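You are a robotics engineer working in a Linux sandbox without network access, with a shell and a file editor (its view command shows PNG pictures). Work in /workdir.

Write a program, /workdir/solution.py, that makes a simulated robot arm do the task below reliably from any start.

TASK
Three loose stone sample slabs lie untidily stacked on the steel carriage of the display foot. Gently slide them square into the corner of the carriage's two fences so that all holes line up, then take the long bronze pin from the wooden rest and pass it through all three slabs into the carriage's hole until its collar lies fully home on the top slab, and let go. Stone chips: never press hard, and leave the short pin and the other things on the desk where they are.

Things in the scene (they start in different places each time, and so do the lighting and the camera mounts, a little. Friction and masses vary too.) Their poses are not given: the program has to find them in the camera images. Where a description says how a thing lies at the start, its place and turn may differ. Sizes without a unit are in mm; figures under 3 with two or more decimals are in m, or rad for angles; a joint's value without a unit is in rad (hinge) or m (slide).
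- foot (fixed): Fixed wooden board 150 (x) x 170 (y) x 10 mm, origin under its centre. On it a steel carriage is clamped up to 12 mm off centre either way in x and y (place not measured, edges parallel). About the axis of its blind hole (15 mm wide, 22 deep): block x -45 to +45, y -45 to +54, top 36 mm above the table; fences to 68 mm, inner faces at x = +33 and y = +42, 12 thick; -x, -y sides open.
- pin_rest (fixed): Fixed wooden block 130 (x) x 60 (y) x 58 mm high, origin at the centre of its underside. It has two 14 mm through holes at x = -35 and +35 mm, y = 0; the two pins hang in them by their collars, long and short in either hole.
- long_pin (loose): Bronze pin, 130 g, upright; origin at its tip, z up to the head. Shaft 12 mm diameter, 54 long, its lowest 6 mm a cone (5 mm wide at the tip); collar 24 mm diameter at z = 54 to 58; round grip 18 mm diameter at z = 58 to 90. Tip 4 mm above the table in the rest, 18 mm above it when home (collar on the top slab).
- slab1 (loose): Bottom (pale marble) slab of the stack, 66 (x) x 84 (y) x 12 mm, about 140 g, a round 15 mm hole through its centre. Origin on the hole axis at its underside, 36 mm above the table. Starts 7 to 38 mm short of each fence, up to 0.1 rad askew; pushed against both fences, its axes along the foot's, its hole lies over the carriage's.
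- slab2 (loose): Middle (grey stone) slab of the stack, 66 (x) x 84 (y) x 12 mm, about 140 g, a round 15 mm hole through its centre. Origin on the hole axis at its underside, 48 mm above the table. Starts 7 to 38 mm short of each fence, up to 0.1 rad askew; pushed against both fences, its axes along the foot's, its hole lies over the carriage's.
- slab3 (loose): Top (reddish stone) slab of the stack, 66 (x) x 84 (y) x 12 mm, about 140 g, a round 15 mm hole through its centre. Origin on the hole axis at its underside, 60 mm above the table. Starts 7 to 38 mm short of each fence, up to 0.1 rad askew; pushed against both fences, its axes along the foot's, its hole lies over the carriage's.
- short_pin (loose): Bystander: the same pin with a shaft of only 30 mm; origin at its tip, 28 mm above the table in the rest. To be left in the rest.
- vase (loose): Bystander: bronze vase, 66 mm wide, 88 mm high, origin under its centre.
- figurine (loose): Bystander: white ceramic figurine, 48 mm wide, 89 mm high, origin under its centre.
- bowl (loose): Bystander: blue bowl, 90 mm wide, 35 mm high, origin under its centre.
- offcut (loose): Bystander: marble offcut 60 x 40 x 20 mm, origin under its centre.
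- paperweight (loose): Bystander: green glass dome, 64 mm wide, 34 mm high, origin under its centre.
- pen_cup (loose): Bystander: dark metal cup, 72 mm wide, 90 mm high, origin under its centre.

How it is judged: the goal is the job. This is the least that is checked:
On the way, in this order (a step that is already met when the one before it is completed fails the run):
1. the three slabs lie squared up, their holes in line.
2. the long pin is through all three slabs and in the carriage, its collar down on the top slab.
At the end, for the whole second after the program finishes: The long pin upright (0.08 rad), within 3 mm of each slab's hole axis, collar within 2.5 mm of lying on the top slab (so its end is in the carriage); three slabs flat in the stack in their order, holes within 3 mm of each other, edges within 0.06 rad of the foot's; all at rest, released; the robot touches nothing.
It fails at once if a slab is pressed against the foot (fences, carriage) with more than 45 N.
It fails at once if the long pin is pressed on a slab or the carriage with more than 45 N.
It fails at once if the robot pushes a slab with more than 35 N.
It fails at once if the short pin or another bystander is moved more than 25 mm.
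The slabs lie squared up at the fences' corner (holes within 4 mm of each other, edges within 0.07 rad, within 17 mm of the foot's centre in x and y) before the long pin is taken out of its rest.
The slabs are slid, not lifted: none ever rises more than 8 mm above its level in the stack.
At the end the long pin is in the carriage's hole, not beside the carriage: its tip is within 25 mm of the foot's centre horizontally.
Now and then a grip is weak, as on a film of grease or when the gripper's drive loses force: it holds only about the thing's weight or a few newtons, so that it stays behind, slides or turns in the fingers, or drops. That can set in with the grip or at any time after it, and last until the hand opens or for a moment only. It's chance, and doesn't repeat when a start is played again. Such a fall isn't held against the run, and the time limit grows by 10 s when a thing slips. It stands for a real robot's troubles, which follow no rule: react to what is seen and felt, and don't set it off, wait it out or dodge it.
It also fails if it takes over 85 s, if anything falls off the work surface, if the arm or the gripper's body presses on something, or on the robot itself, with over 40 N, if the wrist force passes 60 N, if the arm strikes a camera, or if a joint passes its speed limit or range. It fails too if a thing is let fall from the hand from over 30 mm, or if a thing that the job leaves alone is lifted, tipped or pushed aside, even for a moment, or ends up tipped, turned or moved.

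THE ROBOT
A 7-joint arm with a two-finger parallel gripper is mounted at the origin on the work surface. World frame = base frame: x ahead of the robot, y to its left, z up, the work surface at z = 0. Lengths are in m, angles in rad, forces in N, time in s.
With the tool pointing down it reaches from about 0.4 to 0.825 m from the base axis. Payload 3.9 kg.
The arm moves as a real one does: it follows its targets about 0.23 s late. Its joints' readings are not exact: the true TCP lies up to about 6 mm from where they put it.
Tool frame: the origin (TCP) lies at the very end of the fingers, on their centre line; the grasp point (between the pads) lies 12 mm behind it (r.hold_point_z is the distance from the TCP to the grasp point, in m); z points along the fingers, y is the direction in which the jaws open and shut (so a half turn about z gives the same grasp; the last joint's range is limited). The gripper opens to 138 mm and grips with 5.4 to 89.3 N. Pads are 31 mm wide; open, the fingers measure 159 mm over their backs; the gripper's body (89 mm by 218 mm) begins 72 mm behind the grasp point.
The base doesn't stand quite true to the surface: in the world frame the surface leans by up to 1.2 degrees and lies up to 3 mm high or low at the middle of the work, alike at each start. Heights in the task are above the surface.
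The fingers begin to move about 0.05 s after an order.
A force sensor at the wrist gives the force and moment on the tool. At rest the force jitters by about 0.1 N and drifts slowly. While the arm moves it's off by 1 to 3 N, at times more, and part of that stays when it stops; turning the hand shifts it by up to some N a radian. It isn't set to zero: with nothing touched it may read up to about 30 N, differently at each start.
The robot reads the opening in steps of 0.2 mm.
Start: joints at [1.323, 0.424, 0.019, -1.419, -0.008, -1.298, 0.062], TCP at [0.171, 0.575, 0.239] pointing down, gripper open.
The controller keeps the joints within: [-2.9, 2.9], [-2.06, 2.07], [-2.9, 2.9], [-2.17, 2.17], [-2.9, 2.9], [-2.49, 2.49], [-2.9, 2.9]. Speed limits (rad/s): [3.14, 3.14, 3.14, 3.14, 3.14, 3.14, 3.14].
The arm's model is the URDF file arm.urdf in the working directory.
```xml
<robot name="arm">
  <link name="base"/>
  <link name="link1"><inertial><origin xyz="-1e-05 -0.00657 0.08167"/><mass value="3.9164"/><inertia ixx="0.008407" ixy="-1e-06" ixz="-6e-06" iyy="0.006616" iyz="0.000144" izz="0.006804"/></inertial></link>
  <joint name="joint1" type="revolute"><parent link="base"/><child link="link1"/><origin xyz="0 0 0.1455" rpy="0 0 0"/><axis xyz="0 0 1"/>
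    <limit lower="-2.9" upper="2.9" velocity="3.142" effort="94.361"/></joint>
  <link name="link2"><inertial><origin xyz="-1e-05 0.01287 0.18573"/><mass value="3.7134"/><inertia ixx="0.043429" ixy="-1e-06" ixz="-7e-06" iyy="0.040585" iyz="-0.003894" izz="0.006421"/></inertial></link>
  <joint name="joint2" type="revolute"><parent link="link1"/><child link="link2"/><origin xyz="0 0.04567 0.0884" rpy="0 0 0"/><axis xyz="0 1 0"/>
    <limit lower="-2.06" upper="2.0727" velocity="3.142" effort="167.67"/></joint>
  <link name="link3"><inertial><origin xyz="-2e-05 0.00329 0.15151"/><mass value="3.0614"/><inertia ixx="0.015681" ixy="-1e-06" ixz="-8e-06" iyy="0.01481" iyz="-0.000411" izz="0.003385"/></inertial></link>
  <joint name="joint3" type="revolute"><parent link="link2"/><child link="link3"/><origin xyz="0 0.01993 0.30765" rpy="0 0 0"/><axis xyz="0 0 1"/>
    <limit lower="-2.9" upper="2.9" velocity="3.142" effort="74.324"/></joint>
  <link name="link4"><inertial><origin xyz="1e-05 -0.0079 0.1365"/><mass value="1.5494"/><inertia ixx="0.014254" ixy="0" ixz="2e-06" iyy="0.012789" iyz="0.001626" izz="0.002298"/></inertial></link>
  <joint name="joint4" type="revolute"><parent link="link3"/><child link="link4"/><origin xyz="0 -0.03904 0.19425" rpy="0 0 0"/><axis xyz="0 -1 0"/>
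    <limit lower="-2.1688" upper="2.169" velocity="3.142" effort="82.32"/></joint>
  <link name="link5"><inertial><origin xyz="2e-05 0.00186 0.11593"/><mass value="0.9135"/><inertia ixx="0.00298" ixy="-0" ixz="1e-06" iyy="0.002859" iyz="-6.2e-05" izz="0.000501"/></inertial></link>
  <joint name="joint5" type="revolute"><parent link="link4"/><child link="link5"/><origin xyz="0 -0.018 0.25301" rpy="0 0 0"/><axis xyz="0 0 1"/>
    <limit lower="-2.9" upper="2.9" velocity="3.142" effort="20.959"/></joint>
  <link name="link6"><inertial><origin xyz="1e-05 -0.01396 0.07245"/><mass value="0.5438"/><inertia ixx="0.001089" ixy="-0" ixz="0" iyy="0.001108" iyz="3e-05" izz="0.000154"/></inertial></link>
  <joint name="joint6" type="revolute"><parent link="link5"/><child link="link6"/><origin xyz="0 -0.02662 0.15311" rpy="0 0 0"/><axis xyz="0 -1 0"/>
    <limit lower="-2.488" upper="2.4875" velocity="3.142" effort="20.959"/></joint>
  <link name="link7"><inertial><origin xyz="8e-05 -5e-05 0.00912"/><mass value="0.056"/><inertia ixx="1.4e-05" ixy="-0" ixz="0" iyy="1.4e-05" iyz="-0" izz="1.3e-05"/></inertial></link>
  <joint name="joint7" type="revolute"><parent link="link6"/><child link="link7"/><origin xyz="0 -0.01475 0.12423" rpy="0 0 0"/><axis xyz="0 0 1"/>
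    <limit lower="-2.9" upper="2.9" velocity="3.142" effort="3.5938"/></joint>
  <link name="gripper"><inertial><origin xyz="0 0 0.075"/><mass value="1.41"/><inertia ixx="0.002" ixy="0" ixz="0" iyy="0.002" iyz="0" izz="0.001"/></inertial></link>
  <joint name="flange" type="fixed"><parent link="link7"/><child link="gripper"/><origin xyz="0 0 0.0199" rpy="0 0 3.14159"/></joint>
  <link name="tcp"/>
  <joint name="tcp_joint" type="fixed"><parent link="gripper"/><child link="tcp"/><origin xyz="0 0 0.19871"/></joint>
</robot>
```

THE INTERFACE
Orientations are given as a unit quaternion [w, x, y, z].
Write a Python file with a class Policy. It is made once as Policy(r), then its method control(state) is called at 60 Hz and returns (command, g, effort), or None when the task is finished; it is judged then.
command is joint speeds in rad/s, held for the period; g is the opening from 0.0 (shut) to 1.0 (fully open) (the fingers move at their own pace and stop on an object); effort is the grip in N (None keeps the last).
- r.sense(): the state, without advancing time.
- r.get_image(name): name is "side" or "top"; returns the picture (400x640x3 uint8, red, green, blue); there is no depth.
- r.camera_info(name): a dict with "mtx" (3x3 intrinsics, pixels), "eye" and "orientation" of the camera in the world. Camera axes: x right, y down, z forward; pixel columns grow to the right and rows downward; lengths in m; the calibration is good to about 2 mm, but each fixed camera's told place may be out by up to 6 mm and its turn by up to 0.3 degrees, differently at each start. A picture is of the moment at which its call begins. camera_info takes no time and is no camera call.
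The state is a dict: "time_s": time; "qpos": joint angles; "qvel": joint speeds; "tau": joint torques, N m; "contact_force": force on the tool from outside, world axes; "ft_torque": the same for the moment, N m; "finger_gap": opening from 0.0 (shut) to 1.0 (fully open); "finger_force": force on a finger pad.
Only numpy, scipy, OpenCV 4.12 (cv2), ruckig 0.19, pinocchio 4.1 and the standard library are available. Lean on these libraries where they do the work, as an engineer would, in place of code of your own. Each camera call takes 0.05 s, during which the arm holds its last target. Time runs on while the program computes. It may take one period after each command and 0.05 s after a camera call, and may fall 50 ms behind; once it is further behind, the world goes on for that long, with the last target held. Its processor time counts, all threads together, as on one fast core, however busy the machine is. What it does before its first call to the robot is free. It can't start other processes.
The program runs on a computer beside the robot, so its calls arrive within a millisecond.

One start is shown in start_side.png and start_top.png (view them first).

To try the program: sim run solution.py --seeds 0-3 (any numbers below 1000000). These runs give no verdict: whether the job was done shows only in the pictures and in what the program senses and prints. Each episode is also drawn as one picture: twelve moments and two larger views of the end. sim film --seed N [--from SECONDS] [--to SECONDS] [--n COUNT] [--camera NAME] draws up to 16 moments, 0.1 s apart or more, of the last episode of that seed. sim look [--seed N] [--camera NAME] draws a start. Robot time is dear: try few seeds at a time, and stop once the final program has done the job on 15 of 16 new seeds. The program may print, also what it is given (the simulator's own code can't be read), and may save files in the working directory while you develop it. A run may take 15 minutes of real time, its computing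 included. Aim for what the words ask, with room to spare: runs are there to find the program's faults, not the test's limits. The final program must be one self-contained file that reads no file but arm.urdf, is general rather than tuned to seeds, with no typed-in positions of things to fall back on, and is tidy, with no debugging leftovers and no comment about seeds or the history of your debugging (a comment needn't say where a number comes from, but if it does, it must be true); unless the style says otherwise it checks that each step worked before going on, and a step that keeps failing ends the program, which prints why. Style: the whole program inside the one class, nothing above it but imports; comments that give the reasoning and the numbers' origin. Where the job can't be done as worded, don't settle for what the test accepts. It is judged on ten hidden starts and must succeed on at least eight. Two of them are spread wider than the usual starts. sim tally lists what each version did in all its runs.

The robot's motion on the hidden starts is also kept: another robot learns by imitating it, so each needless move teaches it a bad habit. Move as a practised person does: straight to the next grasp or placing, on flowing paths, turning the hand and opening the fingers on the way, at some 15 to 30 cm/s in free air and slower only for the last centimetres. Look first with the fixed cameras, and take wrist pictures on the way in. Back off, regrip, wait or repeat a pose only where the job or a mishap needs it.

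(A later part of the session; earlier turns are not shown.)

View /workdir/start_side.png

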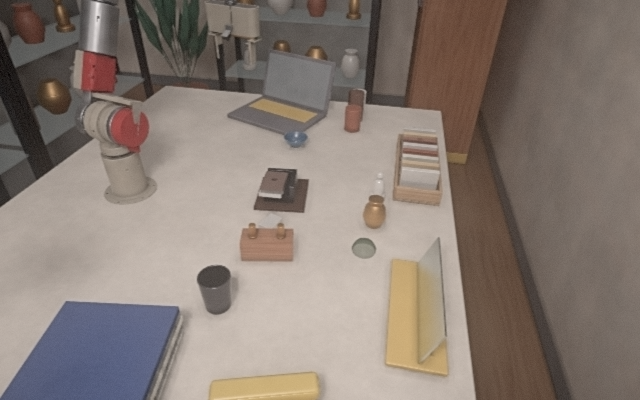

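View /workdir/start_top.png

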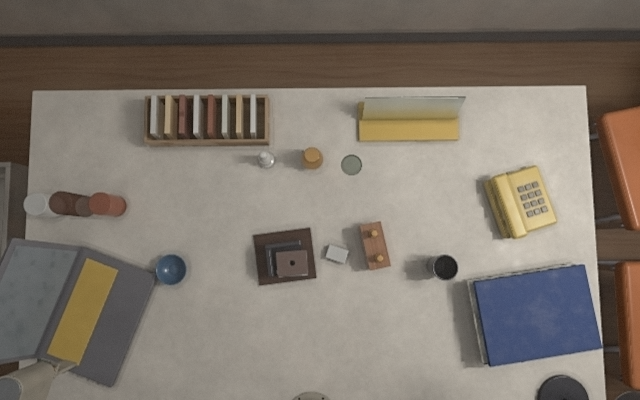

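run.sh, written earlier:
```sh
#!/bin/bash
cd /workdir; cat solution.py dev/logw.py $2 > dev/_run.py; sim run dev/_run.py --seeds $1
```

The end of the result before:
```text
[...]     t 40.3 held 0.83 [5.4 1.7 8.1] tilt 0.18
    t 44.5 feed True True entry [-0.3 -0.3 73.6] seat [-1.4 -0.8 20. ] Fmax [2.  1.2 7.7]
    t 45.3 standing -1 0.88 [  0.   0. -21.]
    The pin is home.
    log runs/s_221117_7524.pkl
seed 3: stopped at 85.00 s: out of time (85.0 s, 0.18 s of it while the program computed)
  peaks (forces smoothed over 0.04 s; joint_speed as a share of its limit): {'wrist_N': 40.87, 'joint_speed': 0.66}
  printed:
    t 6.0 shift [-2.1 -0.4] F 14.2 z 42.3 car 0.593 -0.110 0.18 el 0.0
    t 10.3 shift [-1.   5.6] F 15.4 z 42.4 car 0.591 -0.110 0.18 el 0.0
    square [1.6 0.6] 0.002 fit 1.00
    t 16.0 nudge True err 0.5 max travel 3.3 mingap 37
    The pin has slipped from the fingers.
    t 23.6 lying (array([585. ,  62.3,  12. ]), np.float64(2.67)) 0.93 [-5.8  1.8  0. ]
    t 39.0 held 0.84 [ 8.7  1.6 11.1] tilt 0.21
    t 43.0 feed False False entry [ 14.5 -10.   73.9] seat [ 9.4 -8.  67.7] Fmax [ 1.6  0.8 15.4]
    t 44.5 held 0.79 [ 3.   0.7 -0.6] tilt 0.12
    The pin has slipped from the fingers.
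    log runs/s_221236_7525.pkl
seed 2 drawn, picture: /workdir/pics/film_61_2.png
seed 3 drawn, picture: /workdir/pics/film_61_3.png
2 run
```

```bash
cd /workdir; python3 dev/pl.py 24 56 runs/s_221236_7525.pkl; sim film --seed 3 --from 27 --to 49.5 --n 16
```

View /workdir/z.png

```text
picture: /workdir/pics/part_1_3.png
```

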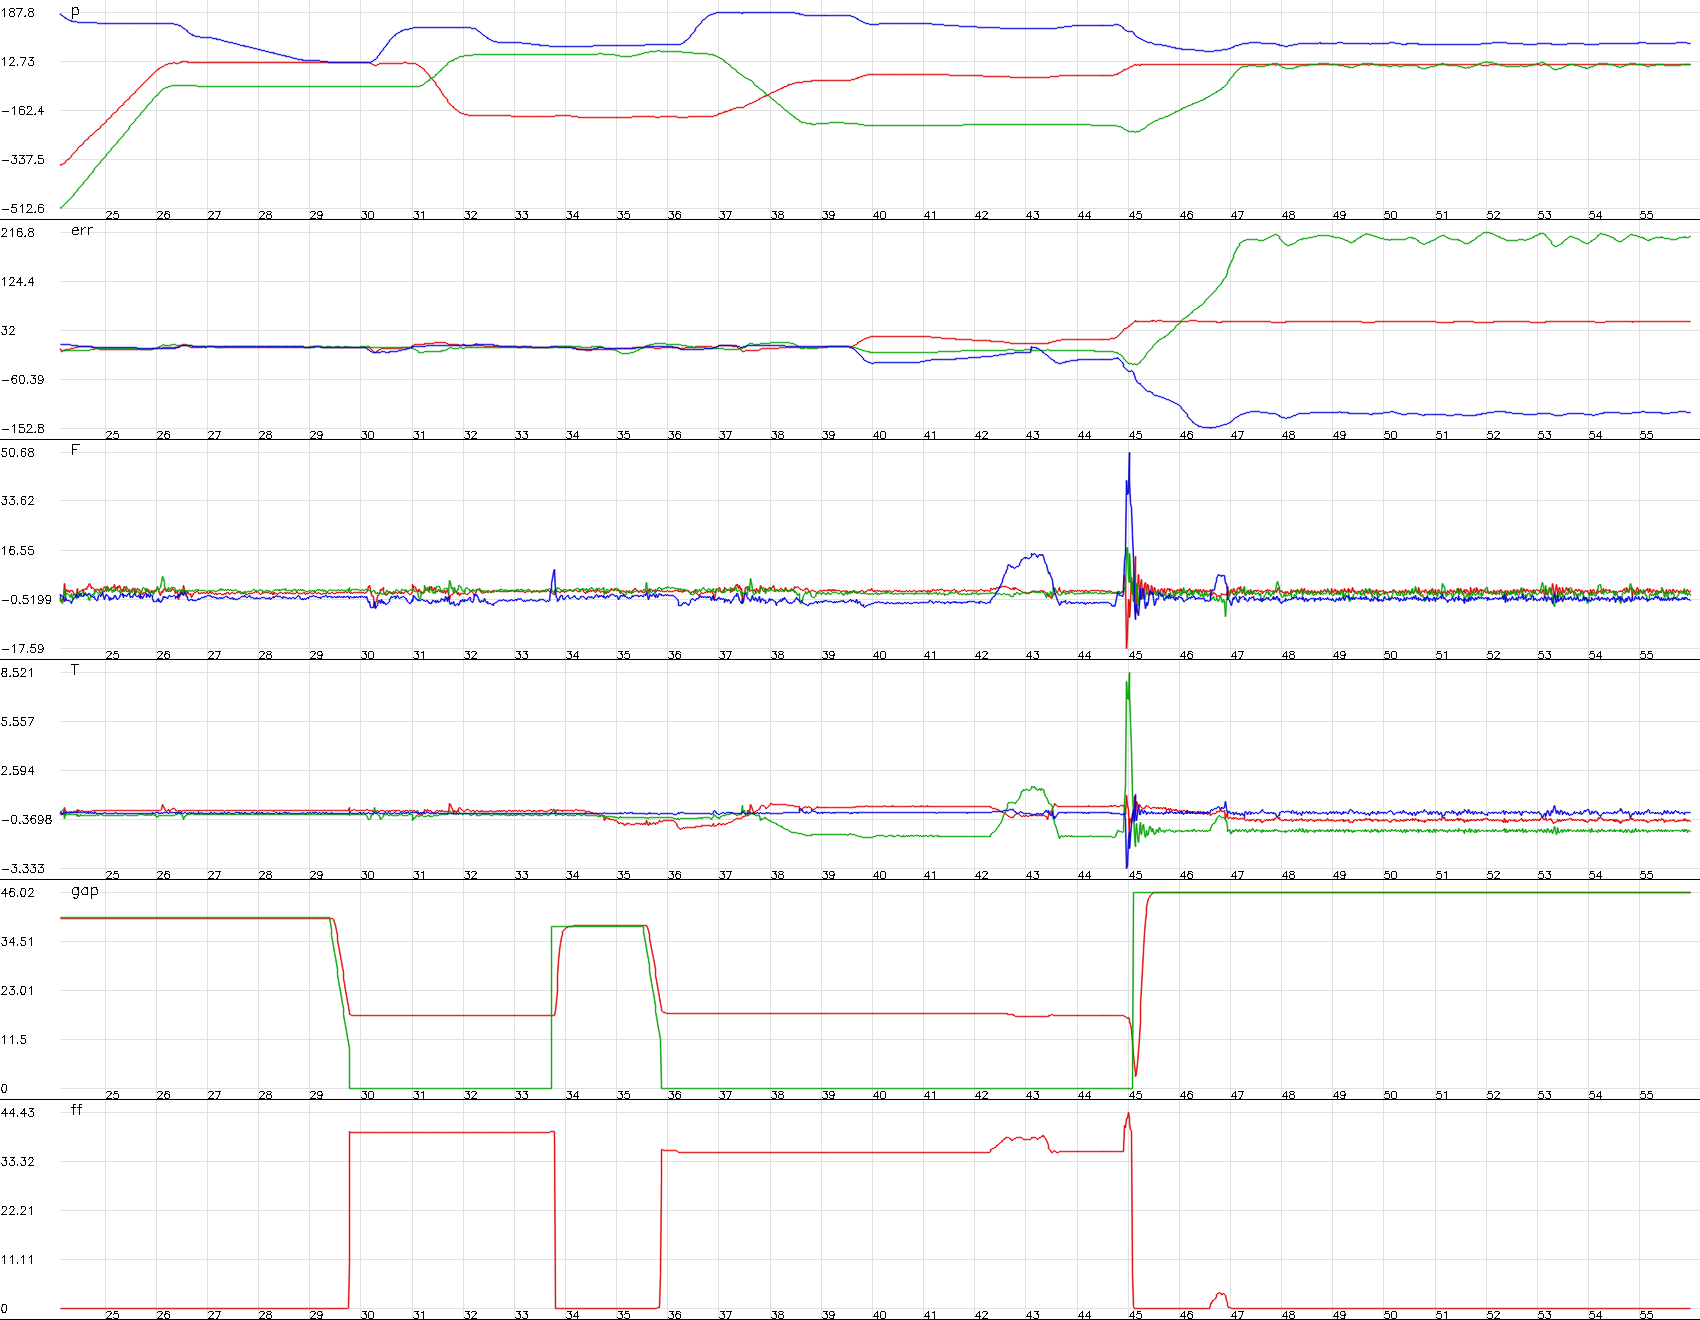

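```bash
cd /workdir; PYTHONPATH=dev python3 - <<'E'
from ed import *
between("    def pin_from_desk(","    # ------------------------------------------------------------------ seeing",'''    def pin_from_desk(self, tip, heading):
        """Stand up a lying pin: lay it across the rest, regrip it there with the hand pitched, and pitch back.

        Pitching one way for the grip and the other way for the hole makes up the quarter turn. On the
        rest the leaning hand clears the things on the desk, which it wouldn't where the pin fell.
        """
        yield from self.pick_lying_pin(tip, heading)
        pitch = yield from self.regrip_on_rest()
        # Lean the hand as squarely across the side camera's view as the arm's reach allows, with pitch to spare.
        square_on = self.bearing(self.at(0, 0) - self.cameras["side"][1]) - np.pi / 2
        yaws = square_on + np.array(sorted(np.arange(-2.1, 2.11, 0.15), key=abs))
        yaw = self.first_in_reach([*self.hover_point(yaw, pitch), yaw, pitch + self.SPARE_PITCH, self.goal[5]]
                                  for yaw in yaws)[3]
        yield from self.carry_and_insert(yaw, pitch, self.goal[5], clear=0.12)

    def pick_lying_pin(self, tip, heading):
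        # The pads' middle goes 12 mm from the head's end, clear of the collar. The fingertips go only
        # just below the axis, which keeps the gripper's body above the things that stand about.
        self.tip_in_hand = np.array([self.PIN_LENGTH - 0.012, 0, -0.0045])
        grip = tip - self.hand_turn(heading, 0) @ self.tip_in_hand
        pick = self.first_in_reach([*grip, heading + turn, 0, swing]
                                   for swing in (self.goal[5], -0.6, -1.2) for turn in (0, -2 * np.pi, 2 * np.pi))
        yield from self.hop(grip, 0.098, over=0.15, early=0.01, yaw=pick[3], elbow=pick[5], opening=0.04)
        yield from self.move(within=0.004)
        self.aim(z=grip[2], speed=0.045)
        while not self.arrived and self.touch < 1:
            if self.p[2] < grip[2] + 0.015:
                self.aim(speed=0.02)
            yield
        self.halt(self.UP)
        yield from self.close_jaws()

    def regrip_on_rest(self):
        """Returns the pitch of the hand at which the regripped pin hangs upright."""
        lean = np.radians(43)
        # A lying pin rests on its collar and the end of its head, so both go on the rest: the head's end
        # 4 mm inside the edge. The regrip is 20 mm from that end and 3 mm above the axis, which keeps
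        # one corner of the leaning pads off the collar and the other off the rest.
        droop = (self.COLLAR_RADIUS - self.HEAD_RADIUS) / (self.PIN_LENGTH - self.SHAFT - self.COLLAR)
        station = self.PIN_LENGTH - 0.02
        yaws = self.rest[2] + np.sign(self.rest[1] - self.carriage[1]) * np.array([1, -1]) * np.pi / 2
        regrip = self.first_in_reach([*self.place((*self.long_pin[:2], yaw), [-0.006, 0, self.REST_TOP + 0.014]),
                                      yaw, -lean, swing] for swing in (self.goal[5], -0.6, -1.2) for yaw in yaws)
        lay = self.place((*regrip[:2], regrip[3]), [station - self.tip_in_hand[0], 0, 0])
        yield from self.hop(lay, regrip[2] + 0.004, over=0.13, clear=0.11, early=0.005, yaw=regrip[3], elbow=regrip[5])
        yield from self.move()
        yield from self.set_down(self.REST_TOP + 0.004)
        yield from self.move(xy=regrip, z=regrip[2], pitch=-lean, speed=0.05)
        yield from self.settle(0.001)
        yield from self.close_jaws()
        self.tip_in_hand = self.hand_turn(0, -lean).T @ [station, 0, station * droop - 0.003]
        self.depth_doubt = 0.005
        return np.pi / 2 - lean + droop

''')
rep("""    UP = np.array""","""    # How far the camera may correct the tilt of a regripped pin.
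    SPARE_PITCH = 0.12

    UP = np.array""")
rep("""        hover = self.hover_point(yaw, pitch)
        yield from self.hop(hover""","""        hover, planned = self.hover_point(yaw, pitch), pitch
        yield from self.hop(hover""")
rep("""trust_touch=tries == 0 and pitch == 0)
""","""trust_touch=tries == 0 and pitch == 0)
            pitch = np.clip(pitch, planned - self.SPARE_PITCH, planned + self.SPARE_PITCH)
""")
rep("np.arange(-0.21, 0.22, 0.03) if pitched","np.linspace(-0.2, 0.2, 11) if pitched")
rep("""        # Staying inside the limits keeps q_sent equal to the controller's own target.
""","""        if self.joint_room(q) < 0:
            print("Giving up: the path runs into a joint's limit")
            return None
        # Staying inside the limits keeps q_sent equal to the controller's own target.
""")
rep("""            room = np.minimum(q - self.model.lowerPositionLimit, self.model.upperPositionLimit - q).min()
""","")
rep("if room > 0.06 and max(q[3], q[5]) < -0.4 and np.linalg.norm(self.forward(q)[0] - hand[:3]) < 0.001:","""if (self.joint_room(q) > 0.06 and max(q[3], q[5]) < -0.4
                    and np.linalg.norm(self.forward(q)[0] - hand[:3]) < 0.001):""")
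rep("""    def first_in_reach""","""    def joint_room(self, q):
        return np.minimum(q - self.model.lowerPositionLimit, self.model.upperPositionLimit - q).min()

    def first_in_reach""")
save()
E
python3 - <<'E'
s=open('dev/logw.py').read()
s=s.replace("print('log',f)","print('log',f,'room %.2f'%min(s.joint_room(l[16:23]) for l in s.log))")
open('dev/logw.py','w').write(s)
import glob,pickle,numpy as np
lim=np.array([2.9,2.06,2.9,2.169,2.9,2.488,2.9])
print([round(float((lim-np.abs(pickle.load(open(f,'rb'))[0][:,16:23])).min()),2) for f in sorted(glob.glob('runs/s_*'))])
E
dev/run.sh 3-6 dev/drop.py | cut -c1-200 | grep -v -e shift -e square | tee o.txt
```

```text
[0.1, 0.19, 0.08, 0.17, 0.09, 0.06, 0.1, 0.37, 0.08, 0.19, 0.06, 0.1, 0.09, 0.2, 0.14, 0.23, 0.18, 0.2, 0.14, 0.14, -0.29]
seed 3: ran (45.07 s, 0.12 s of it while the program computed)
  peaks (forces smoothed over 0.04 s; joint_speed as a share of its limit): {'wrist_N': 16.27, 'joint_speed': 0.6}
  printed:
    t 16.0 nudge True err 0.4 max travel 3.2 mingap 36
    The pin has slipped from the fingers.
    t 23.5 lying (array([588.2,  64.9,  12. ]), np.float64(2.6)) 0.94 [-8.6  5.2  0. ]
    t 39.1 held 0.88 [-5.7 -2.  10. ] tilt -0.00
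    t 42.8 feed True True entry [-0.7 -0.  73.9] seat [-2.   0.3 22.6] Fmax [2.  1.2 8.3]
    t 43.6 standing -2 0.90 [  0.   0. -22.]
    The pin is home.
    log runs/s_221434_9961.pkl room 0.20
seed 4: ran (66.28 s, 0.35 s of it while the program computed)
  peaks (forces smoothed over 0.04 s; joint_speed as a share of its limit): {'wrist_N': 45.65, 'joint_speed': 0.58}
  printed:
    t 16.0 nudge False err -3.5 max travel 1.6 mingap 34
    t 19.4 nudge True err -1.7 max travel 3.3 mingap 29
    The pin has slipped from the fingers.
    t 27.1 lying (array([491.1,  44.6,  12. ]), np.float64(0.71)) 0.94 [3.7 1.8 0. ]
    The pin has slipped from the fingers.
    t 35.7 lying (array([502.4,  27.6,  12. ]), np.float64(0.57)) 0.96 [6.4 2.9 0. ]
    The pin has slipped from the fingers.
    t 44.1 lying (array([503.5,  25.5,  12. ]), np.float64(0.57)) 0.96 [7.6 4.8 0. ]
    t 59.7 held 0.94 [-1.9 -0.6  3. ] tilt -0.00
    t 64.0 feed True True entry [ 0.7 -0.3 73.8] seat [ 2.3 -1.5 15.4] Fmax [2.9 2.3 8.7]
    t 64.8 standing -2 0.93 [  1.9   0.6 -22. ]
    The pin is home.
    log runs/s_221481_9960.pkl room 0.09
seed 5: ran (24.2 s, 0.17 s of it while the program computed)
  peaks (forces smoothed over 0.04 s; joint_speed as a share of its limit): {'wrist_N': 19.29, 'joint_speed': 0.7}
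  printed:
    t 15.0 nudge True err -1.1 max travel 3.2 mingap 34
    The pin has slipped from the fingers.
    t 20.8 standing None 0.37 [-10.8  -2.1 -28. ]
    t 22.6 lying None 0.63 [-13.8  -3.    0. ]
    t 22.6 standing None 0.37 [ 25.5   4.9 -26. ]
    Giving up: the fallen pin is nowhere to be seen
    log runs/s_221368_9963.pkl room 0.15
seed 6: ran (57.09 s, 0.44 s of it while the program computed)
  peaks (forces smoothed over 0.04 s; joint_speed as a share of its limit): {'wrist_N': 23.08, 'joint_speed': 0.58}
  printed:
    t 15.2 nudge False err -2.4 max travel 1.5 mingap 36
    t 18.9 nudge True err -1.0 max travel 3.4 mingap 25
    The pin has slipped from the fingers.
    t 24.8 standing None 0.47 [27.2  6.8  3. ]
    t 26.8 lying (array([564.8,  -1.2,  22. ]), np.float64(1.62)) 0.94 [ 2.  -0.9  0. ]
    The pin has slipped from the fingers.
    t 34.1 lying (array([569.6,  -2.4,  12. ]), np.float64(1.55)) 0.91 [ -1.2 -10.    0. ]
    The pin has slipped from the fingers.
    t 41.2 lying (array([571.7,  -2.2,  22. ]), np.float64(1.55)) 0.93 [1.1 6.  0. ]
    The pin has slipped from the fingers.
    t 48.4 lying (array([572.7,  -1.2,  22. ]), np.float64(1.55)) 0.94 [2.2 7.  0. ]
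    The pin has slipped from the fingers.
    t 55.6 lying (array([572.7,  -1.2,  22. ]), np.float64(1.55)) 0.94 [2.2 7.  0. ]
    Giving up: the pin kept slipping or sticking
    log runs/s_221452_9962.pkl room 0.18
seed 3 drawn, picture: /workdir/pics/film_65_3.png
seed 4 drawn, picture: /workdir/pics/film_65_4.png
seed 5 drawn, picture: /workdir/pics/film_65_5.png
seed 6 drawn, picture: /workdir/pics/film_65_6.png
4 run
```

```bash
cd /workdir; python3 - <<'E'
import pickle,glob,numpy as np,cv2
np.set_printoptions(precision=1,suppress=True,linewidth=200)
o=[]
for n,c in((9960,(.46,.02)),(9963,(.56,.0)),(9962,(.57,-.04))):
    L,P=pickle.load(open(glob.glob(f'runs/s_*_{n}.pkl')[0],'rb'))
    T=[p for p in P if p[0]=='top' and p[4]>22][:3];T+=[P[-1]]*(4-len(T))
    row=[]
    for nm,im,cams,_,t,a in T:
        q=(np.array([*c,.02])-cams[nm][1])@cams[nm][0].T
        row.append(cv2.resize(cv2.getRectSubPix(im[...,::-1].copy(),(110,100),tuple(map(float,q[:2]/q[2]))),None,fx=4,fy=4,interpolation=cv2.INTER_CUBIC))
    o.append(np.hstack(row))
    g=L[:,13]*138;idx=np.where((g[1:]<30)&(g[:-1]>=30)&(L[1:,0]>25))[0]
    for i in idx:
        m=np.linalg.norm(L[i-60:i+40,7:10]-L[i-90,7:10],axis=1)
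        print(n,L[i,0].round(1),'p',L[i,4:7]*1e3,'maxF %.0f'%m.max(),'gap',g[i:i+40:4],'ff',L[i-12:i+40:4,14])
cv2.imwrite('y.png',np.clip(1.3*np.vstack(o),0,255).astype(np.uint8))
E
```

View /workdir/y.png

```text
9960 32.0 p [428.9  -3.3  19.2] maxF 47 gap [31.2 25.9 20.6 11.4  2.9 12.  28.1 41.1 44.8 45.6] ff [ 2.2 14.1 15.6 17.2 18.8 20.7 13.7  2.8  3.3  5.8  5.3  6.4  5. ]
9960 40.4 p [435.8 -16.4  18.3] maxF 19 gap [31.  25.7 20.4 15.1  9.2  4.3 16.3 32.8 42.8 45.2] ff [1.3 8.6 6.6 3.3 0.1 0.  0.  0.3 0.4 0.  0.  0.2 0.3]
9960 49.4 p [440.5 -20.1   9.9] maxF 11 gap [31.  25.7 20.4 16.7 16.7 16.5 16.5 16.5 16.5 16.5] ff [ 0.8  5.4  3.9  1.8  0.8  1.4 40.5 40.4 40.2 40.1 40.1 40.  40. ]
9960 55.7 p [572.  177.7  71.6] maxF 5 gap [30.3 25.2 20.  16.7 16.7 16.7 16.7 16.7 16.7 16.7] ff [ 0.   0.   0.   0.   0.   0.  40.  40.  40.  40.  40.  39.9 39.9]
9962 30.6 p [565.3 -78.8  66.3] maxF 24 gap [31.  25.9 20.6 15.3  9.4  4.5 16.3 33.  42.8 45.2] ff [2.  5.6 6.7 8.  9.1 9.7 9.7 9.6 7.3 6.4 3.8 4.3 4.2]
9962 37.7 p [564.6 -79.6  66.2] maxF 20 gap [31.  25.9 20.6 15.3  9.2  4.5 16.3 33.  42.8 45.2] ff [1.6 5.5 6.2 7.8 8.7 9.1 8.7 8.1 5.6 0.  0.5 0.9 0.5]
9962 44.9 p [566.7 -79.7  66.2] maxF 22 gap [31.  25.9 20.6 15.3  9.2  4.5 16.3 33.  42.8 45.2] ff [1.5 5.4 6.3 7.7 8.8 9.3 9.  7.7 5.8 4.7 3.7 3.9 4. ]
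9962 52.1 p [571.5 -78.5  64.1] maxF 5 gap [31.  25.7 20.4 15.1  9.2  4.3 16.1 32.8 42.8 45.2] ff [2.  0.  0.  0.  0.  0.  0.  0.  0.  0.  0.  0.  0.1]
```

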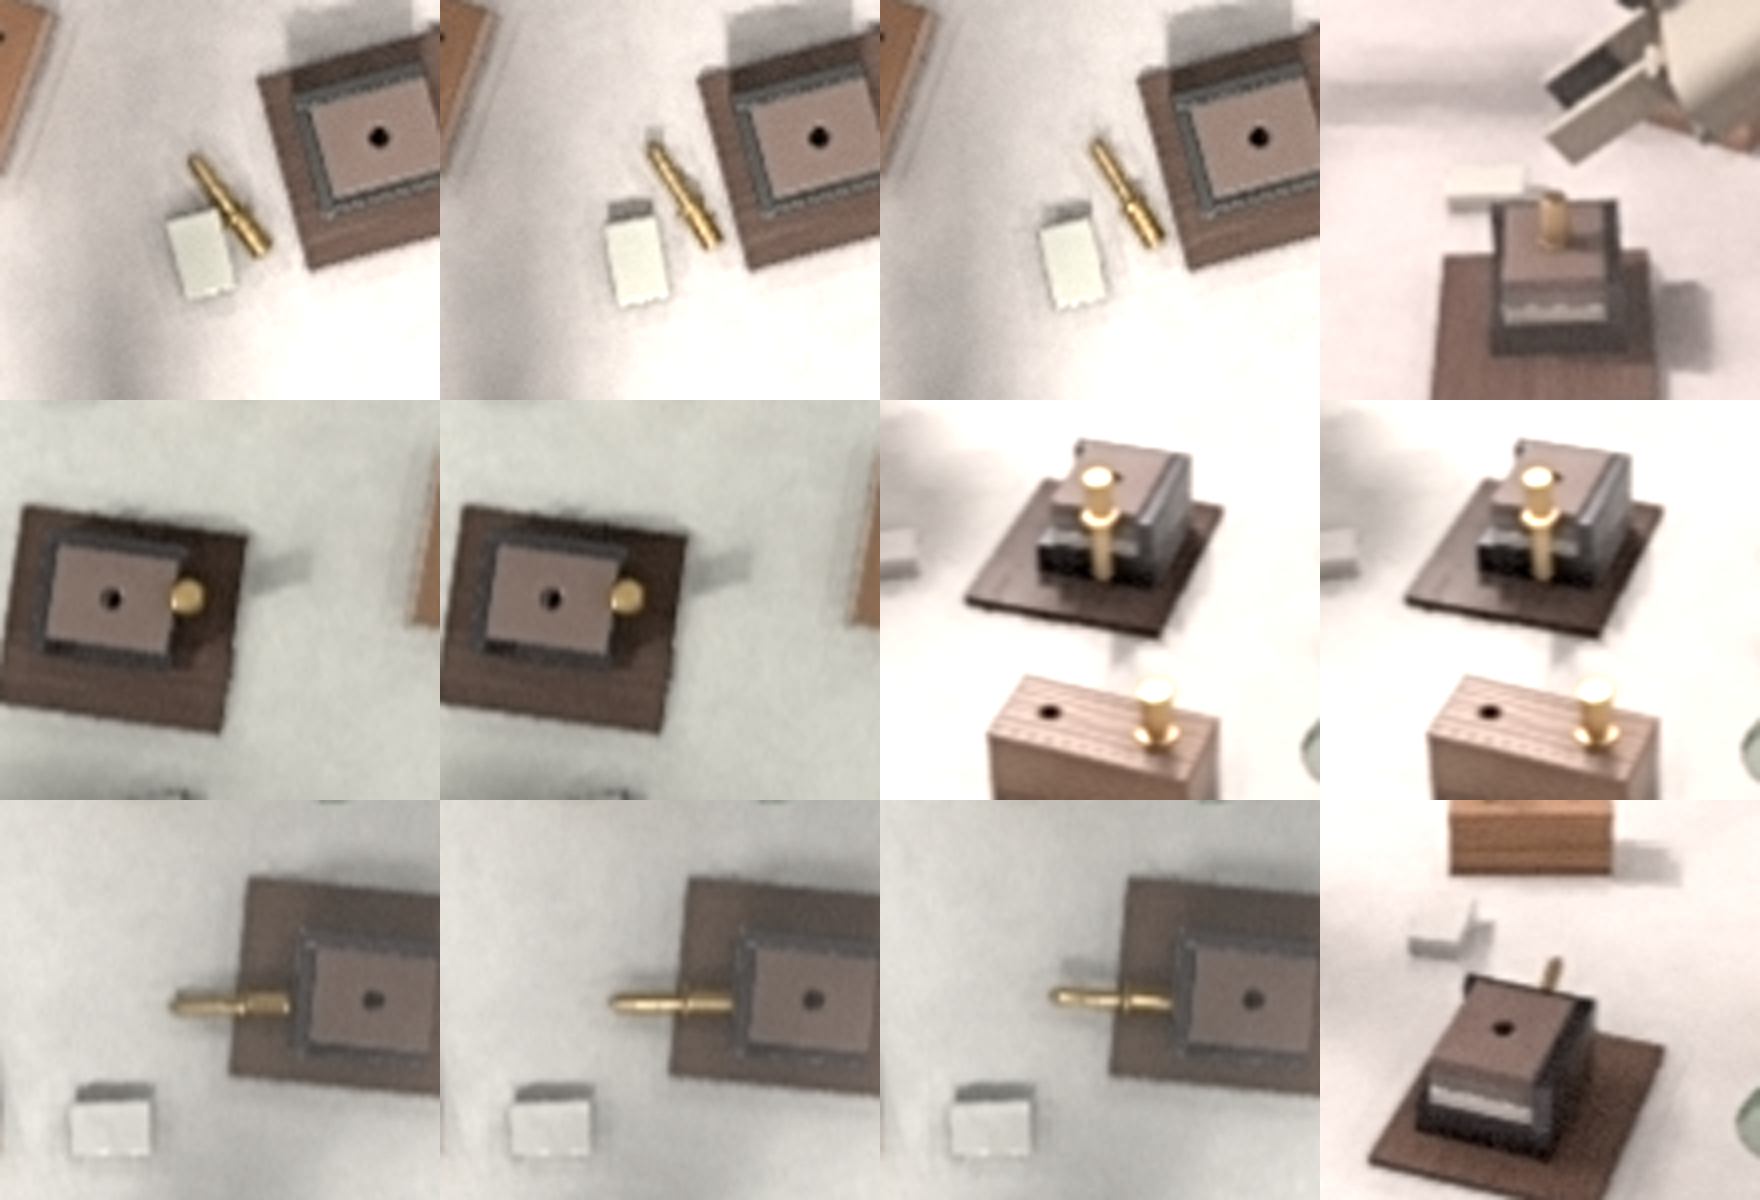

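```bash
cd /workdir; PYTHONPATH=dev python3 - <<'E'
from ed import *
between("    def pick_lying_pin(","    def regrip_on_rest",'''    def pick_lying_pin(self, tip, heading):
        """Grip the head or the shaft from above, wherever the fingers have most room."""
        # Each grip is the pads' middle, clear of the collar, and an opening. The fingertips go only just
        # below the axis, which keeps the gripper's body above the things that stand about.
        grips = [(np.array([0.078, 0, -0.0045]), 0.036), (np.array([0.032, 0, -0.003]), 0.03),
                 (np.array([0.016, 0, -0.002]), 0.03)]
        turn = self.hand_turn(heading, 0)
        grips.sort(key=lambda grip: self.clutter(tip - turn @ grip[0], heading, grip[1]))
        for self.tip_in_hand, opening in grips:
            place = tip - turn @ self.tip_in_hand
            pick = self.first_in_reach([*place, heading + wrap, 0, swing]
                                       for swing in (self.goal[5], -0.6, -1.2) for wrap in (0, -2 * np.pi, 2 * np.pi))
            yield from self.hop(place, 0.098, over=0.12, early=0.01, yaw=pick[3], elbow=pick[5], opening=opening)
            yield from self.move(within=0.004)
            self.aim(z=place[2], speed=0.028)
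            while not self.arrived and not self.touch:
                yield
            self.halt(self.UP)
            if self.p[2] < place[2] + 0.003:
                yield from self.close_jaws()
                return
        raise self.Failed("there's no room for the fingers round the fallen pin")

''')
rep('''    def pin_in_rest(''','''    def clutter(self, place, yaw, opening):
        """How crowded the fingers' room is at a place: what stood there at the start shows as contrast."""
        x, y = np.mgrid[-1:1:12j, -1:1:16j]
        room = self.place((*place[:2], yaw), np.dstack([0.02 * x, (opening / 2 + 0.016) * y, 0 * x + place[2]]))
        solid = self.inside(room, self.carriage, (0.045, 0.054)) | self.inside(room, self.rest, self.REST_HALF)
        return np.ptp(self.sample("top", self.shade_at_start, room)) + 3 * (solid.any() and place[2] < self.REST_TOP)

    def pin_in_rest(''')
rep("""        redness = logs""","""        self.shade_at_start = logs.mean(2)
        redness = logs""")
rep("self.find_rectangle(-logs.mean(2),","self.find_rectangle(-self.shade_at_start,")
rep("""    REST_TOP = 0.058
""","""    REST_HALF, REST_TOP = np.array([0.065, 0.03]), 0.058
    BOARD_HALF, BOARD_TOP = np.array([0.075, 0.085]), 0.01
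""")
rep("""    SLAB_HALF = np.array([0.033, 0.042])
    STACK_TOP = 0.072
""","""    SLAB_HALF, STACK_TOP = np.array([0.033, 0.042]), 0.072
""")
between("        foot = self.find_rectangle(","        for name, fit in",'''        foot = self.find_rectangle(-self.shade_at_start, self.BOARD_HALF, self.BOARD_TOP, plain=0.0)
        self.foot, foot_fit = self.fit_outline(-image.mean(2), foot, self.BOARD_HALF, (0, self.BOARD_TOP), 0.012)
        rest = self.find_rectangle(redness, self.REST_HALF, self.REST_TOP, plain=1.5)
        self.rest, rest_fit = self.fit_outline(redness, rest, self.REST_HALF, (0, self.REST_TOP), 0.012)
        self.carriage = self.find_fences(logs[..., 2] - 0.7 * logs[..., 0], self.foot)
        # Each slab starts 7 to 38 mm short of each fence: search about the middle of that.
        self.slab, slab_fit = self.find_slab(image, np.r_[self.at(-0.022, -0.022)[:2], self.carriage[2]])
''')
rep("def find_rectangle(self, feature, size, z, plain)","def find_rectangle(self, feature, half, z, plain)")
rep("np.round(np.array(size) / 2 / step)","np.round(half / step)")
rep("""np.roll(strip, sign * (half - 1), axis) - np.roll(strip, sign * (half + 2), axis)
                     for strip, half, axis""","""np.roll(strip, sign * (edge - 1), axis) - np.roll(strip, sign * (edge + 2), axis)
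                     for strip, edge, axis""")
rep("def fit_outline(self, name, feature,","def fit_outline(self, feature,")
rep("across its silhouette.","across its silhouette in the top camera.")
rep("eye = self.place((0, 0, -pose[2]), self.cameras[name][1] - [*pose[:2], 0])",'eye = self.relative(pose, self.cameras["top"][1])')
rep("profile = self.sample(name, feature,",'profile = self.sample("top", feature,')
rep('self.fit_outline("top", likeness','self.fit_outline(likeness')
rep("base = self.place((0, 0, -yaw), [*-below_camera, 0])","base = self.relative(frame, np.zeros(3))")
between("        for pose, half, top in (","                middle = raised",'''        for pose, half, top in ((self.carriage, self.SLAB_HALF, self.STACK_TOP), (self.rest, self.REST_HALF, self.REST_TOP),
                                (self.foot, self.BOARD_HALF, self.BOARD_TOP)):
            raised = middle + (eye - middle) * top / (eye[2] - middle[2])
            if self.inside(raised, pose, half):
''')
rep("""    def local(self, point):
        return self.place((0, 0, -self.carriage[2]), np.asarray(point) - [*self.carriage[:2], 0])
""",'''    def relative(self, pose, points):
        """Points of the desk frame, in a pose's frame."""
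        return self.place((0, 0, -pose[2]), np.asarray(points) - [*pose[:2], 0])

    def local(self, point):
        return self.relative(self.carriage, point)

    def inside(self, points, pose, half):
        return np.all(np.abs(self.relative(pose, points)[..., :2]) < half, axis=-1)
''')
rep("upright_grip = self.tip_in_hand[0] < 0.03","upright_grip = self.tip_in_hand[2] > self.SHAFT and self.goal[4] == 0")
save()
E
dev/run.sh 4-4 dev/drop.py | cut -c1-200 | grep -v -e shift -e square;  dev/run.sh 6-8 dev/drop.py | cut -c1-200 | grep -v -e shift -e square
```

```text
seed 4: ran (55.27 s, 0.25 s of it while the program computed)
  peaks (forces smoothed over 0.04 s; joint_speed as a share of its limit): {'wrist_N': 17.34, 'joint_speed': 0.58}
  printed:
    t 16.1 nudge False err -3.5 max travel 1.5 mingap 34
    t 19.5 nudge True err -1.7 max travel 3.2 mingap 29
    The pin has slipped from the fingers.
    t 27.1 lying (array([493.8,  37.8,  12. ]), np.float64(0.5)) 0.95 [7.9 4.3 0. ]
    t 48.9 held 0.93 [-3.5 -1.1  7.2] tilt -0.04
    t 53.0 feed True True entry [-1.7  0.3 73.8] seat [-2.   2.8 18.8] Fmax [3.5 2.2 9.5]
    t 53.8 standing 0.0 0.93 [ -1.   -0.3 -20. ]
    The pin is home.
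    log runs/s_221681_13517.pkl room 0.09
seed 4 drawn, picture: /workdir/pics/film_66_4.png
1 run
seed 6: ran (65.54 s, 0.46 s of it while the program computed)
  peaks (forces smoothed over 0.04 s; joint_speed as a share of its limit): {'wrist_N': 16.44, 'joint_speed': 0.58}
  printed:
    t 15.3 nudge False err -2.5 max travel 1.5 mingap 36
    t 18.9 nudge True err -1.0 max travel 3.4 mingap 26
    The pin has slipped from the fingers.
    t 24.8 standing None 0.44 [26.2  6.6  7. ]
    t 26.8 lying (array([567.3,  -3.2,  22. ]), np.float64(1.48)) 0.94 [0.8 9.  0. ]
    The pin has slipped from the fingers.
    t 36.2 lying (array([569.4,  -0.2,  22. ]), np.float64(1.48)) 0.96 [-1.   0.1  0. ]
    The pin has slipped from the fingers.
    t 45.5 lying (array([569.4,  -0.2,  22. ]), np.float64(1.48)) 0.96 [-1.   0.1  0. ]
    The pin has slipped from the fingers.
    t 54.7 lying (array([569.4,  -0.2,  22. ]), np.float64(1.48)) 0.95 [-1.   0.1  0. ]
    The pin has slipped from the fingers.
    t 64.0 lying (array([569.3,  -1.2,  22. ]), np.float64(1.48)) 0.96 [-1.1 -0.9  0. ]
    Giving up: the pin kept slipping or sticking
    log runs/s_221851_14330.pkl room 0.18
seed 7: ran (22.81 s, 0.19 s of it while the program computed)
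  peaks (forces smoothed over 0.04 s; joint_speed as a share of its limit): {'wrist_N': 17.48, 'joint_speed': 0.58}
  printed:
    t 13.9 nudge True err 0.2 max travel 3.2 mingap 36
    The pin has slipped from the fingers.
    t 19.4 standing None 0.30 [ 27.3   6.  -17. ]
    t 21.2 lying None 0.66 [11.   1.1  0. ]
    t 21.2 standing None 0.32 [ 27.3   6.  -28. ]
    Giving up: the fallen pin is nowhere to be seen
    log runs/s_221745_14328.pkl room 0.09
seed 8: ran (48.48 s, 0.2 s of it while the program computed)
  peaks (forces smoothed over 0.04 s; joint_speed as a share of its limit): {'wrist_N': 18.11, 'joint_speed': 0.59}
  printed:
    t 15.6 nudge False err -0.1 max travel 1.4 mingap 41
    t 19.2 nudge True err -0.8 max travel 3.3 mingap 26
    The pin has slipped from the fingers.
    t 26.9 lying (array([478.7, -55.2,  12. ]), np.float64(1.55)) 0.95 [1.2 9.  0. ]
    t 42.8 held 0.94 [-0.9 -0.4  5. ] tilt -0.00
    t 46.2 feed True True entry [-1.6 -0.3 74. ] seat [-0.6 -0.5 17.7] Fmax [2.7 1.5 9.3]
    t 47.0 standing 1 0.95 [  1.    0.2 -19. ]
    The pin is home.
    log runs/s_221830_14332.pkl room 0.10
seed 6 drawn, picture: /workdir/pics/film_69_6.png
seed 7 drawn, picture: /workdir/pics/film_69_7.png
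seed 8 drawn, picture: /workdir/pics/film_69_8.png
3 run
```

```bash
cd /workdir; python3 - <<'E'
import pickle,glob,numpy as np,cv2
np.set_printoptions(precision=1,suppress=True,linewidth=200)
o=[]
for n in(14330,14328):
    L,P=pickle.load(open(glob.glob(f'runs/s_*_{n}.pkl')[0],'rb'))
    row=[]
    for nm,im,cams,_,t,a in P[-2:]:
        q=(np.array([*a['carriage'][:2],.02])-cams[nm][1])@cams[nm][0].T
        row.append(cv2.resize(cv2.getRectSubPix(im[...,::-1].copy(),(130,90),tuple(map(float,q[:2]/q[2]))),None,fx=6,fy=6,interpolation=cv2.INTER_CUBIC))
    o.append(np.hstack(row))
    g=L[:,13]*138;idx=np.where((g[1:]<26)&(g[:-1]>=26)&(L[1:,0]>25))[0]
    for i in idx: print(n,L[i,0].round(1),'p',L[i,4:7]*1e3,'gap',g[i:i+40:4],'ff',L[i-12:i+40:4,14])
cv2.imwrite('y.png',np.clip(1.3*np.vstack(o),0,255).astype(np.uint8))
E
```

View /workdir/y.png

```text
14330 32.6 p [565.4 -19.6  19.8] gap [27.1 22.2 17.1 11.8  4.3  9.  24.  39.3 44.4 45.6] ff [0.  0.  0.  0.  0.  0.  0.  0.2 0.  0.  0.  0.  0. ]
14330 41.8 p [567.6 -16.4  19.8] gap [27.1 22.2 17.1 11.8  4.3  9.  24.  39.3 44.4 45.6] ff [0. 0. 0. 0. 0. 0. 0. 0. 0. 0. 0. 0. 0.]
14330 51.1 p [567.6 -16.5  19.8] gap [27.1 22.2 17.1 11.8  4.3  9.  24.  39.3 44.4 45.6] ff [0. 0. 0. 0. 0. 0. 0. 0. 0. 0. 0. 0. 0.]
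14330 60.4 p [567.6 -16.4  19.8] gap [27.1 22.2 17.1 11.8  4.3  9.  24.  39.3 44.4 45.6] ff [0. 0. 0. 0. 0. 0. 0. 0. 0. 0. 0. 0. 0.]
```

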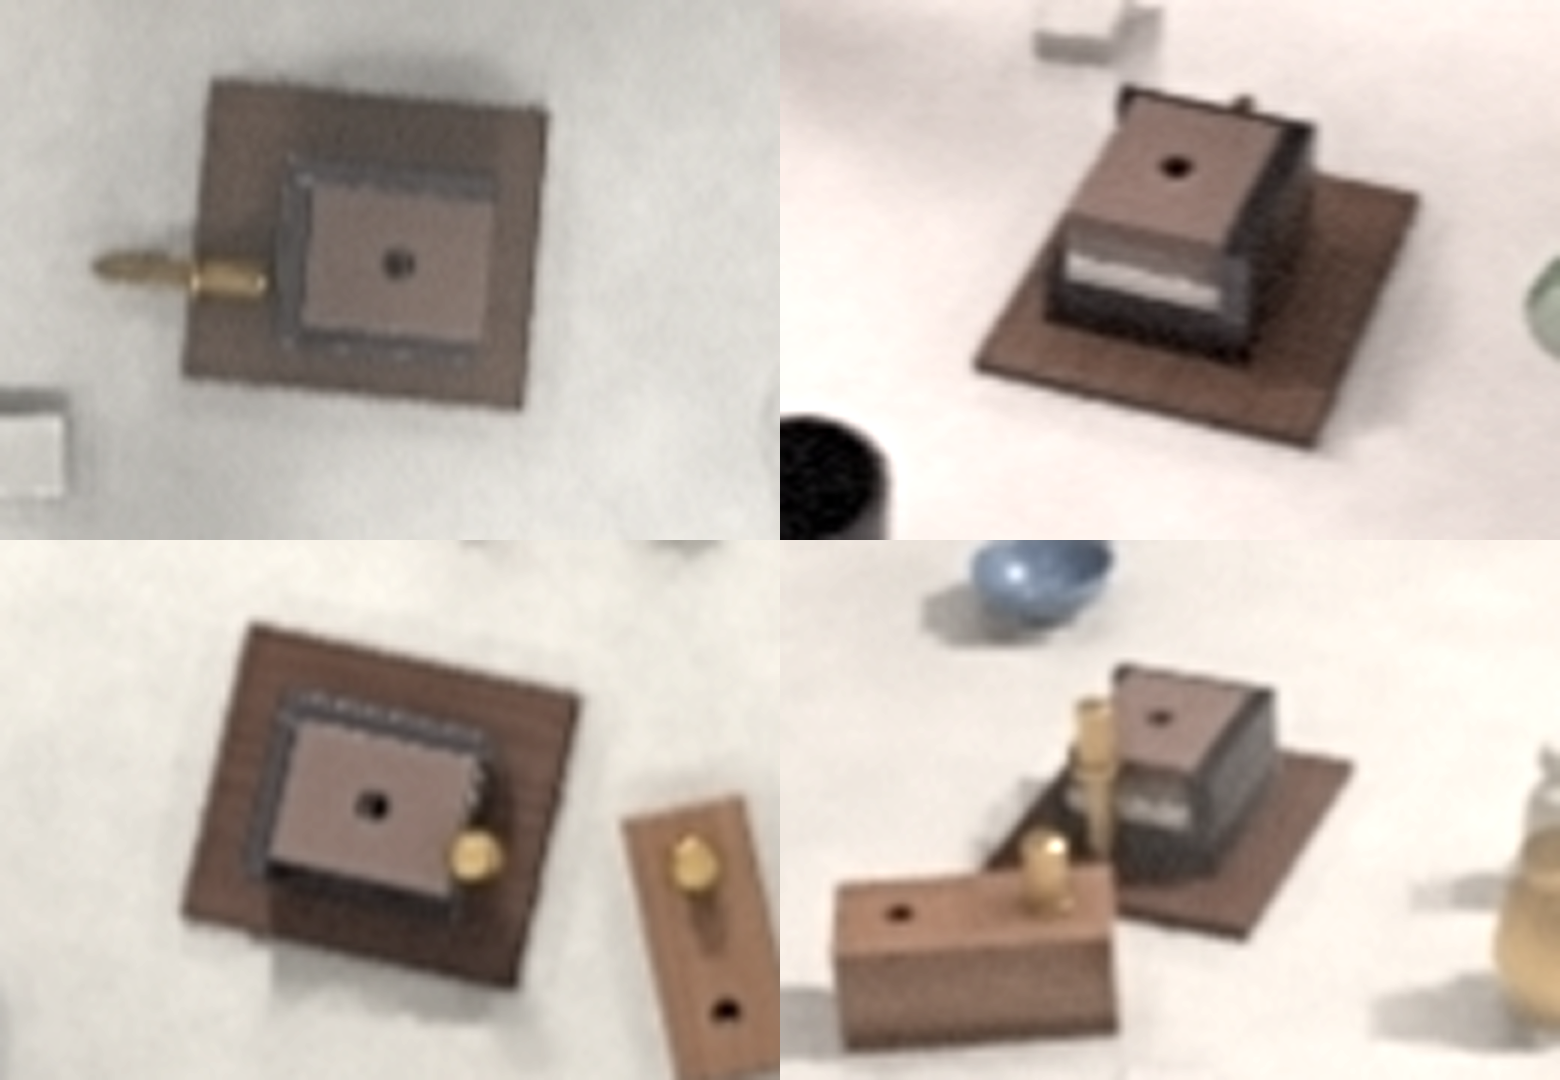

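```bash
cd /workdir; PYTHONPATH=dev python3 - <<'E'
from ed import *
rep("""            if height is None:
                raise self.Failed("the fallen pin is nowhere to be seen")
""","""            if height is None:
                return self.pin_from_leaning(self.find_leaning_head(image))
""")
rep("""        upright_grip = self.tip_in_hand[2] > self.SHAFT and self.goal[4] == 0
        if upright_grip and np""","""        if self.tip_in_hand[2] > self.SHAFT and np""")
rep('''    def pin_from_desk(''','''    def pin_from_leaning(self, head):
        """Take a pin that has landed on its tip and stays propped against the stack or the rest."""
        pose, half = min((self.carriage, self.SLAB_HALF), (self.rest, self.REST_HALF),
                         key=lambda prop: np.max(np.abs(self.relative(prop[0], head)[:2]) - prop[1]))
        # The jaws close along the prop's face, above its top; the side camera shows what lean is left.
        outside = self.relative(pose, head)[:2]
        yaw = pose[2] + (np.copysign(np.pi / 2, outside[1]) if np.argmax(np.abs(outside) - half) else 0)
        z = self.STACK_TOP + 0.003
        elbow = self.first_in_reach([*head[:2], z, yaw, 0, swing] for swing in (self.goal[5], -0.6, -1.2))[5]
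        yield from self.hop(head, head[2] + 0.015, over=0.14, early=0.01, yaw=yaw, pitch=0, elbow=elbow, opening=0.046)
        yield from self.move(within=0.004)
        yield from self.lower_until_touch(z)
        yield from self.close_jaws()
        self.tip_in_hand = np.array([0, 0, self.p[2] - head[2] + self.PIN_LENGTH])
        self.depth_doubt = 0.005
        yield from self.move(z=z + 0.015, speed=0.07, within=0.005)
        yield from self.carry_and_insert(self.carriage[2], 0.0, elbow, clear=0.16)

    def lower_until_touch(self, z):
        self.aim(z=z, speed=0.028)
        while not self.arrived and not self.touch:
            yield
        self.halt(self.UP)

    def pin_from_desk(''')
rep("""            self.aim(z=place[2], speed=0.028)
            while not self.arrived and not self.touch:
                yield
            self.halt(self.UP)
""","""            yield from self.lower_until_touch(place[2])
""")
rep("""            place = tip - turn @ self.tip_in_hand
""","""            place = tip - turn @ self.tip_in_hand
            if self.ground(place) < tip[2] - self.COLLAR_RADIUS - 0.005 and tip[2] < self.REST_TOP:
                place[2] = 0.003   # this end hangs over the board's edge and may reach down to the desk
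""")
between("        frame = (*self.cameras[\"top\"][1][:2], 0)","        found = []\n        for heading",'''        middle = self.find_blob(gain, self.COLLAR_RADIUS, 0.016)[0]
        middle = self.find_blob(gain, self.COLLAR_RADIUS + self.ground(middle), 0.016)[0]
''')
rep('''    def clutter(''','''    def find_leaning_head(self, image):
        """The top of a pin that stands on its tip outside any hole."""
        gain = self.bronze_gain("top", image)
        head, strength = self.find_blob(gain, self.PIN_LENGTH, 0.006)
        if strength < 0.12:
            raise self.Failed("the fallen pin is nowhere to be seen")
        return self.find_blob(gain, self.PIN_LENGTH + min(self.ground(head), self.BOARD_TOP), 0.006)[0]

    def find_blob(self, gain, z, size):
        """The place and strength of the strongest blob in the top camera, taken to be at height z."""
        frame = (*self.cameras["top"][1][:2], 0)
        blobs = cv2.GaussianBlur(self.plan_view("top", gain, frame, z, 220, 0.002), (0, 0), size / 0.002)
        return np.r_[self.peak(blobs, frame, 0.002)[:2], z], blobs.max()

    def clutter(''')
rep('''    @staticmethod
    def bearing''','''    def ground(self, point):
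        """The height of what lies under a point."""
        tops = ((self.carriage, self.SLAB_HALF, self.STACK_TOP), (self.rest, self.REST_HALF, self.REST_TOP),
                (self.foot, self.BOARD_HALF, self.BOARD_TOP))
        return max([top for pose, half, top in tops if self.inside(point, pose, half)], default=0.0)

    @staticmethod
    def bearing''')
rep("""            # Touch placed a pin fresh from the rest better than the camera can: overrule it only for a clear slip.
            pitch += self.look_at_held_pin(trust_touch=tries == 0 and pitch == 0)
            pitch = np.clip(pitch, planned - self.SPARE_PITCH, planned + self.SPARE_PITCH)
""","""            # Touch placed a pin fresh from the rest better than the camera can: overrule it only for a clear slip.
            pitch += self.look_at_held_pin(trust_touch=tries == 0 and self.depth_doubt < 0.002)
            pitch = np.clip(pitch, planned - spare, planned + spare)
""")
rep("""        yield from self.hop(hover, hover[2], over=self.CARRY_Z""","""        spare = self.SPARE_PITCH if pitch else 2 * self.SPARE_PITCH
        yield from self.hop(hover, hover[2], over=self.CARRY_Z""")
rep("    # How far the camera may correct the tilt of a regripped pin.","    # How far the camera may correct the pitch of a leaning hand; an upright one has twice the room.")
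rep("""        # An upright hand hides all but the lowest 30 mm of the shaft, too little to show a tilt.
        pitched = self.goal[4] != 0
""","""        # An upright hand hides all but the lowest 30 mm of the shaft, too little to show a tilt directly.
        pitched = self.goal[4] > 0.5
""")
rep("""        self.depth_doubt = 0.005
        return -tilt
""","""        self.depth_doubt = 0.005
        if not pitched:
            # The pin has turned about the middle of its head, 75 mm above the tip.
            tilt = -shift @ level / 0.075
        # The holes' 3 mm of play take a tilt of 0.06 rad.
        return -tilt if abs(tilt) > 0.05 else 0.0
""")
rep("if self.goal[4] != 0:\n            return force","if abs(self.goal[4]) > 0.02:\n            return force")
save()
E
dev/run.sh 5-7 dev/drop.py | cut -c1-200 | grep -v -e shift -e square
```

```text
seed 5: ran (40.78 s, 0.15 s of it while the program computed)
  peaks (forces smoothed over 0.04 s; joint_speed as a share of its limit): {'wrist_N': 27.31, 'joint_speed': 0.7}
  printed:
    t 15.0 nudge True err -1.2 max travel 3.2 mingap 34
    The pin has slipped from the fingers.
    t 23.2 standing None 0.38 [ -9.8  -1.9 -28. ]
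    t 25.0 lying None 0.63 [-14.8  -3.    0. ]
    t 25.0 standing None 0.33 [ -9.8  -1.9 -28. ]
    t 32.7 held 0.98 [ 3.  -0.4 13. ] tilt 0.00
    t 38.5 feed True False entry [-0.6 -0.  73.9] seat [-0.8  3.5 20.1] Fmax [ 3.9  4.4 30.4]
    t 39.3 standing -3 0.90 [  2.9   0.6 -23. ]
    The pin is home.
    log runs/s_222036_17034.pkl room 0.15
seed 6: ran (52.38 s, 0.33 s of it while the program computed)
  peaks (forces smoothed over 0.04 s; joint_speed as a share of its limit): {'wrist_N': 22.15, 'joint_speed': 0.58}
  printed:
    t 15.5 nudge False err -2.5 max travel 1.6 mingap 35
    t 19.2 nudge True err -1.0 max travel 3.4 mingap 25
    The pin has slipped from the fingers.
    t 25.1 standing None 0.46 [25.2  6.3  8. ]
    t 27.0 lying (array([564.9,  -2.3,  22. ]), np.float64(1.62)) 0.92 [-0.2  4.   0. ]
    t 43.9 held 0.93 [-7.3 -1.8 13. ] tilt -0.12
    t 50.1 feed True False entry [-1.9 -0.6 73.9] seat [-3.3 -0.4 23.3] Fmax [10.1  3.6 23.5]
    t 50.9 standing 1 0.95 [  0.   0. -19.]
    The pin is home.
    log runs/s_222068_17035.pkl room 0.18
seed 7: ran (35.24 s, 0.16 s of it while the program computed)
  peaks (forces smoothed over 0.04 s; joint_speed as a share of its limit): {'wrist_N': 17.49, 'joint_speed': 0.58}
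  printed:
    t 13.9 nudge True err 0.2 max travel 3.3 mingap 36
    The pin has slipped from the fingers.
    t 19.5 standing None 0.35 [ 27.3   6.  -25. ]
    t 21.3 lying None 0.65 [13.  -0.9  0. ]
    t 21.3 standing None 0.32 [ 24.4   5.4 -28. ]
    t 29.0 held 0.98 [-5.9  1.1 11. ] tilt -0.08
    t 32.9 feed True True entry [ 0.3  0.2 73.7] seat [ 1.1  0.7 20.8] Fmax [ 3.1  0.7 10.5]
    t 33.8 standing 0.0 0.96 [ -2.   -0.4 -20. ]
    The pin is home.
    log runs/s_222004_17036.pkl room 0.09
seed 5 drawn, picture: /workdir/pics/film_72_5.png
seed 6 drawn, picture: /workdir/pics/film_72_6.png
seed 7 drawn, picture: /workdir/pics/film_72_7.png
3 run
```

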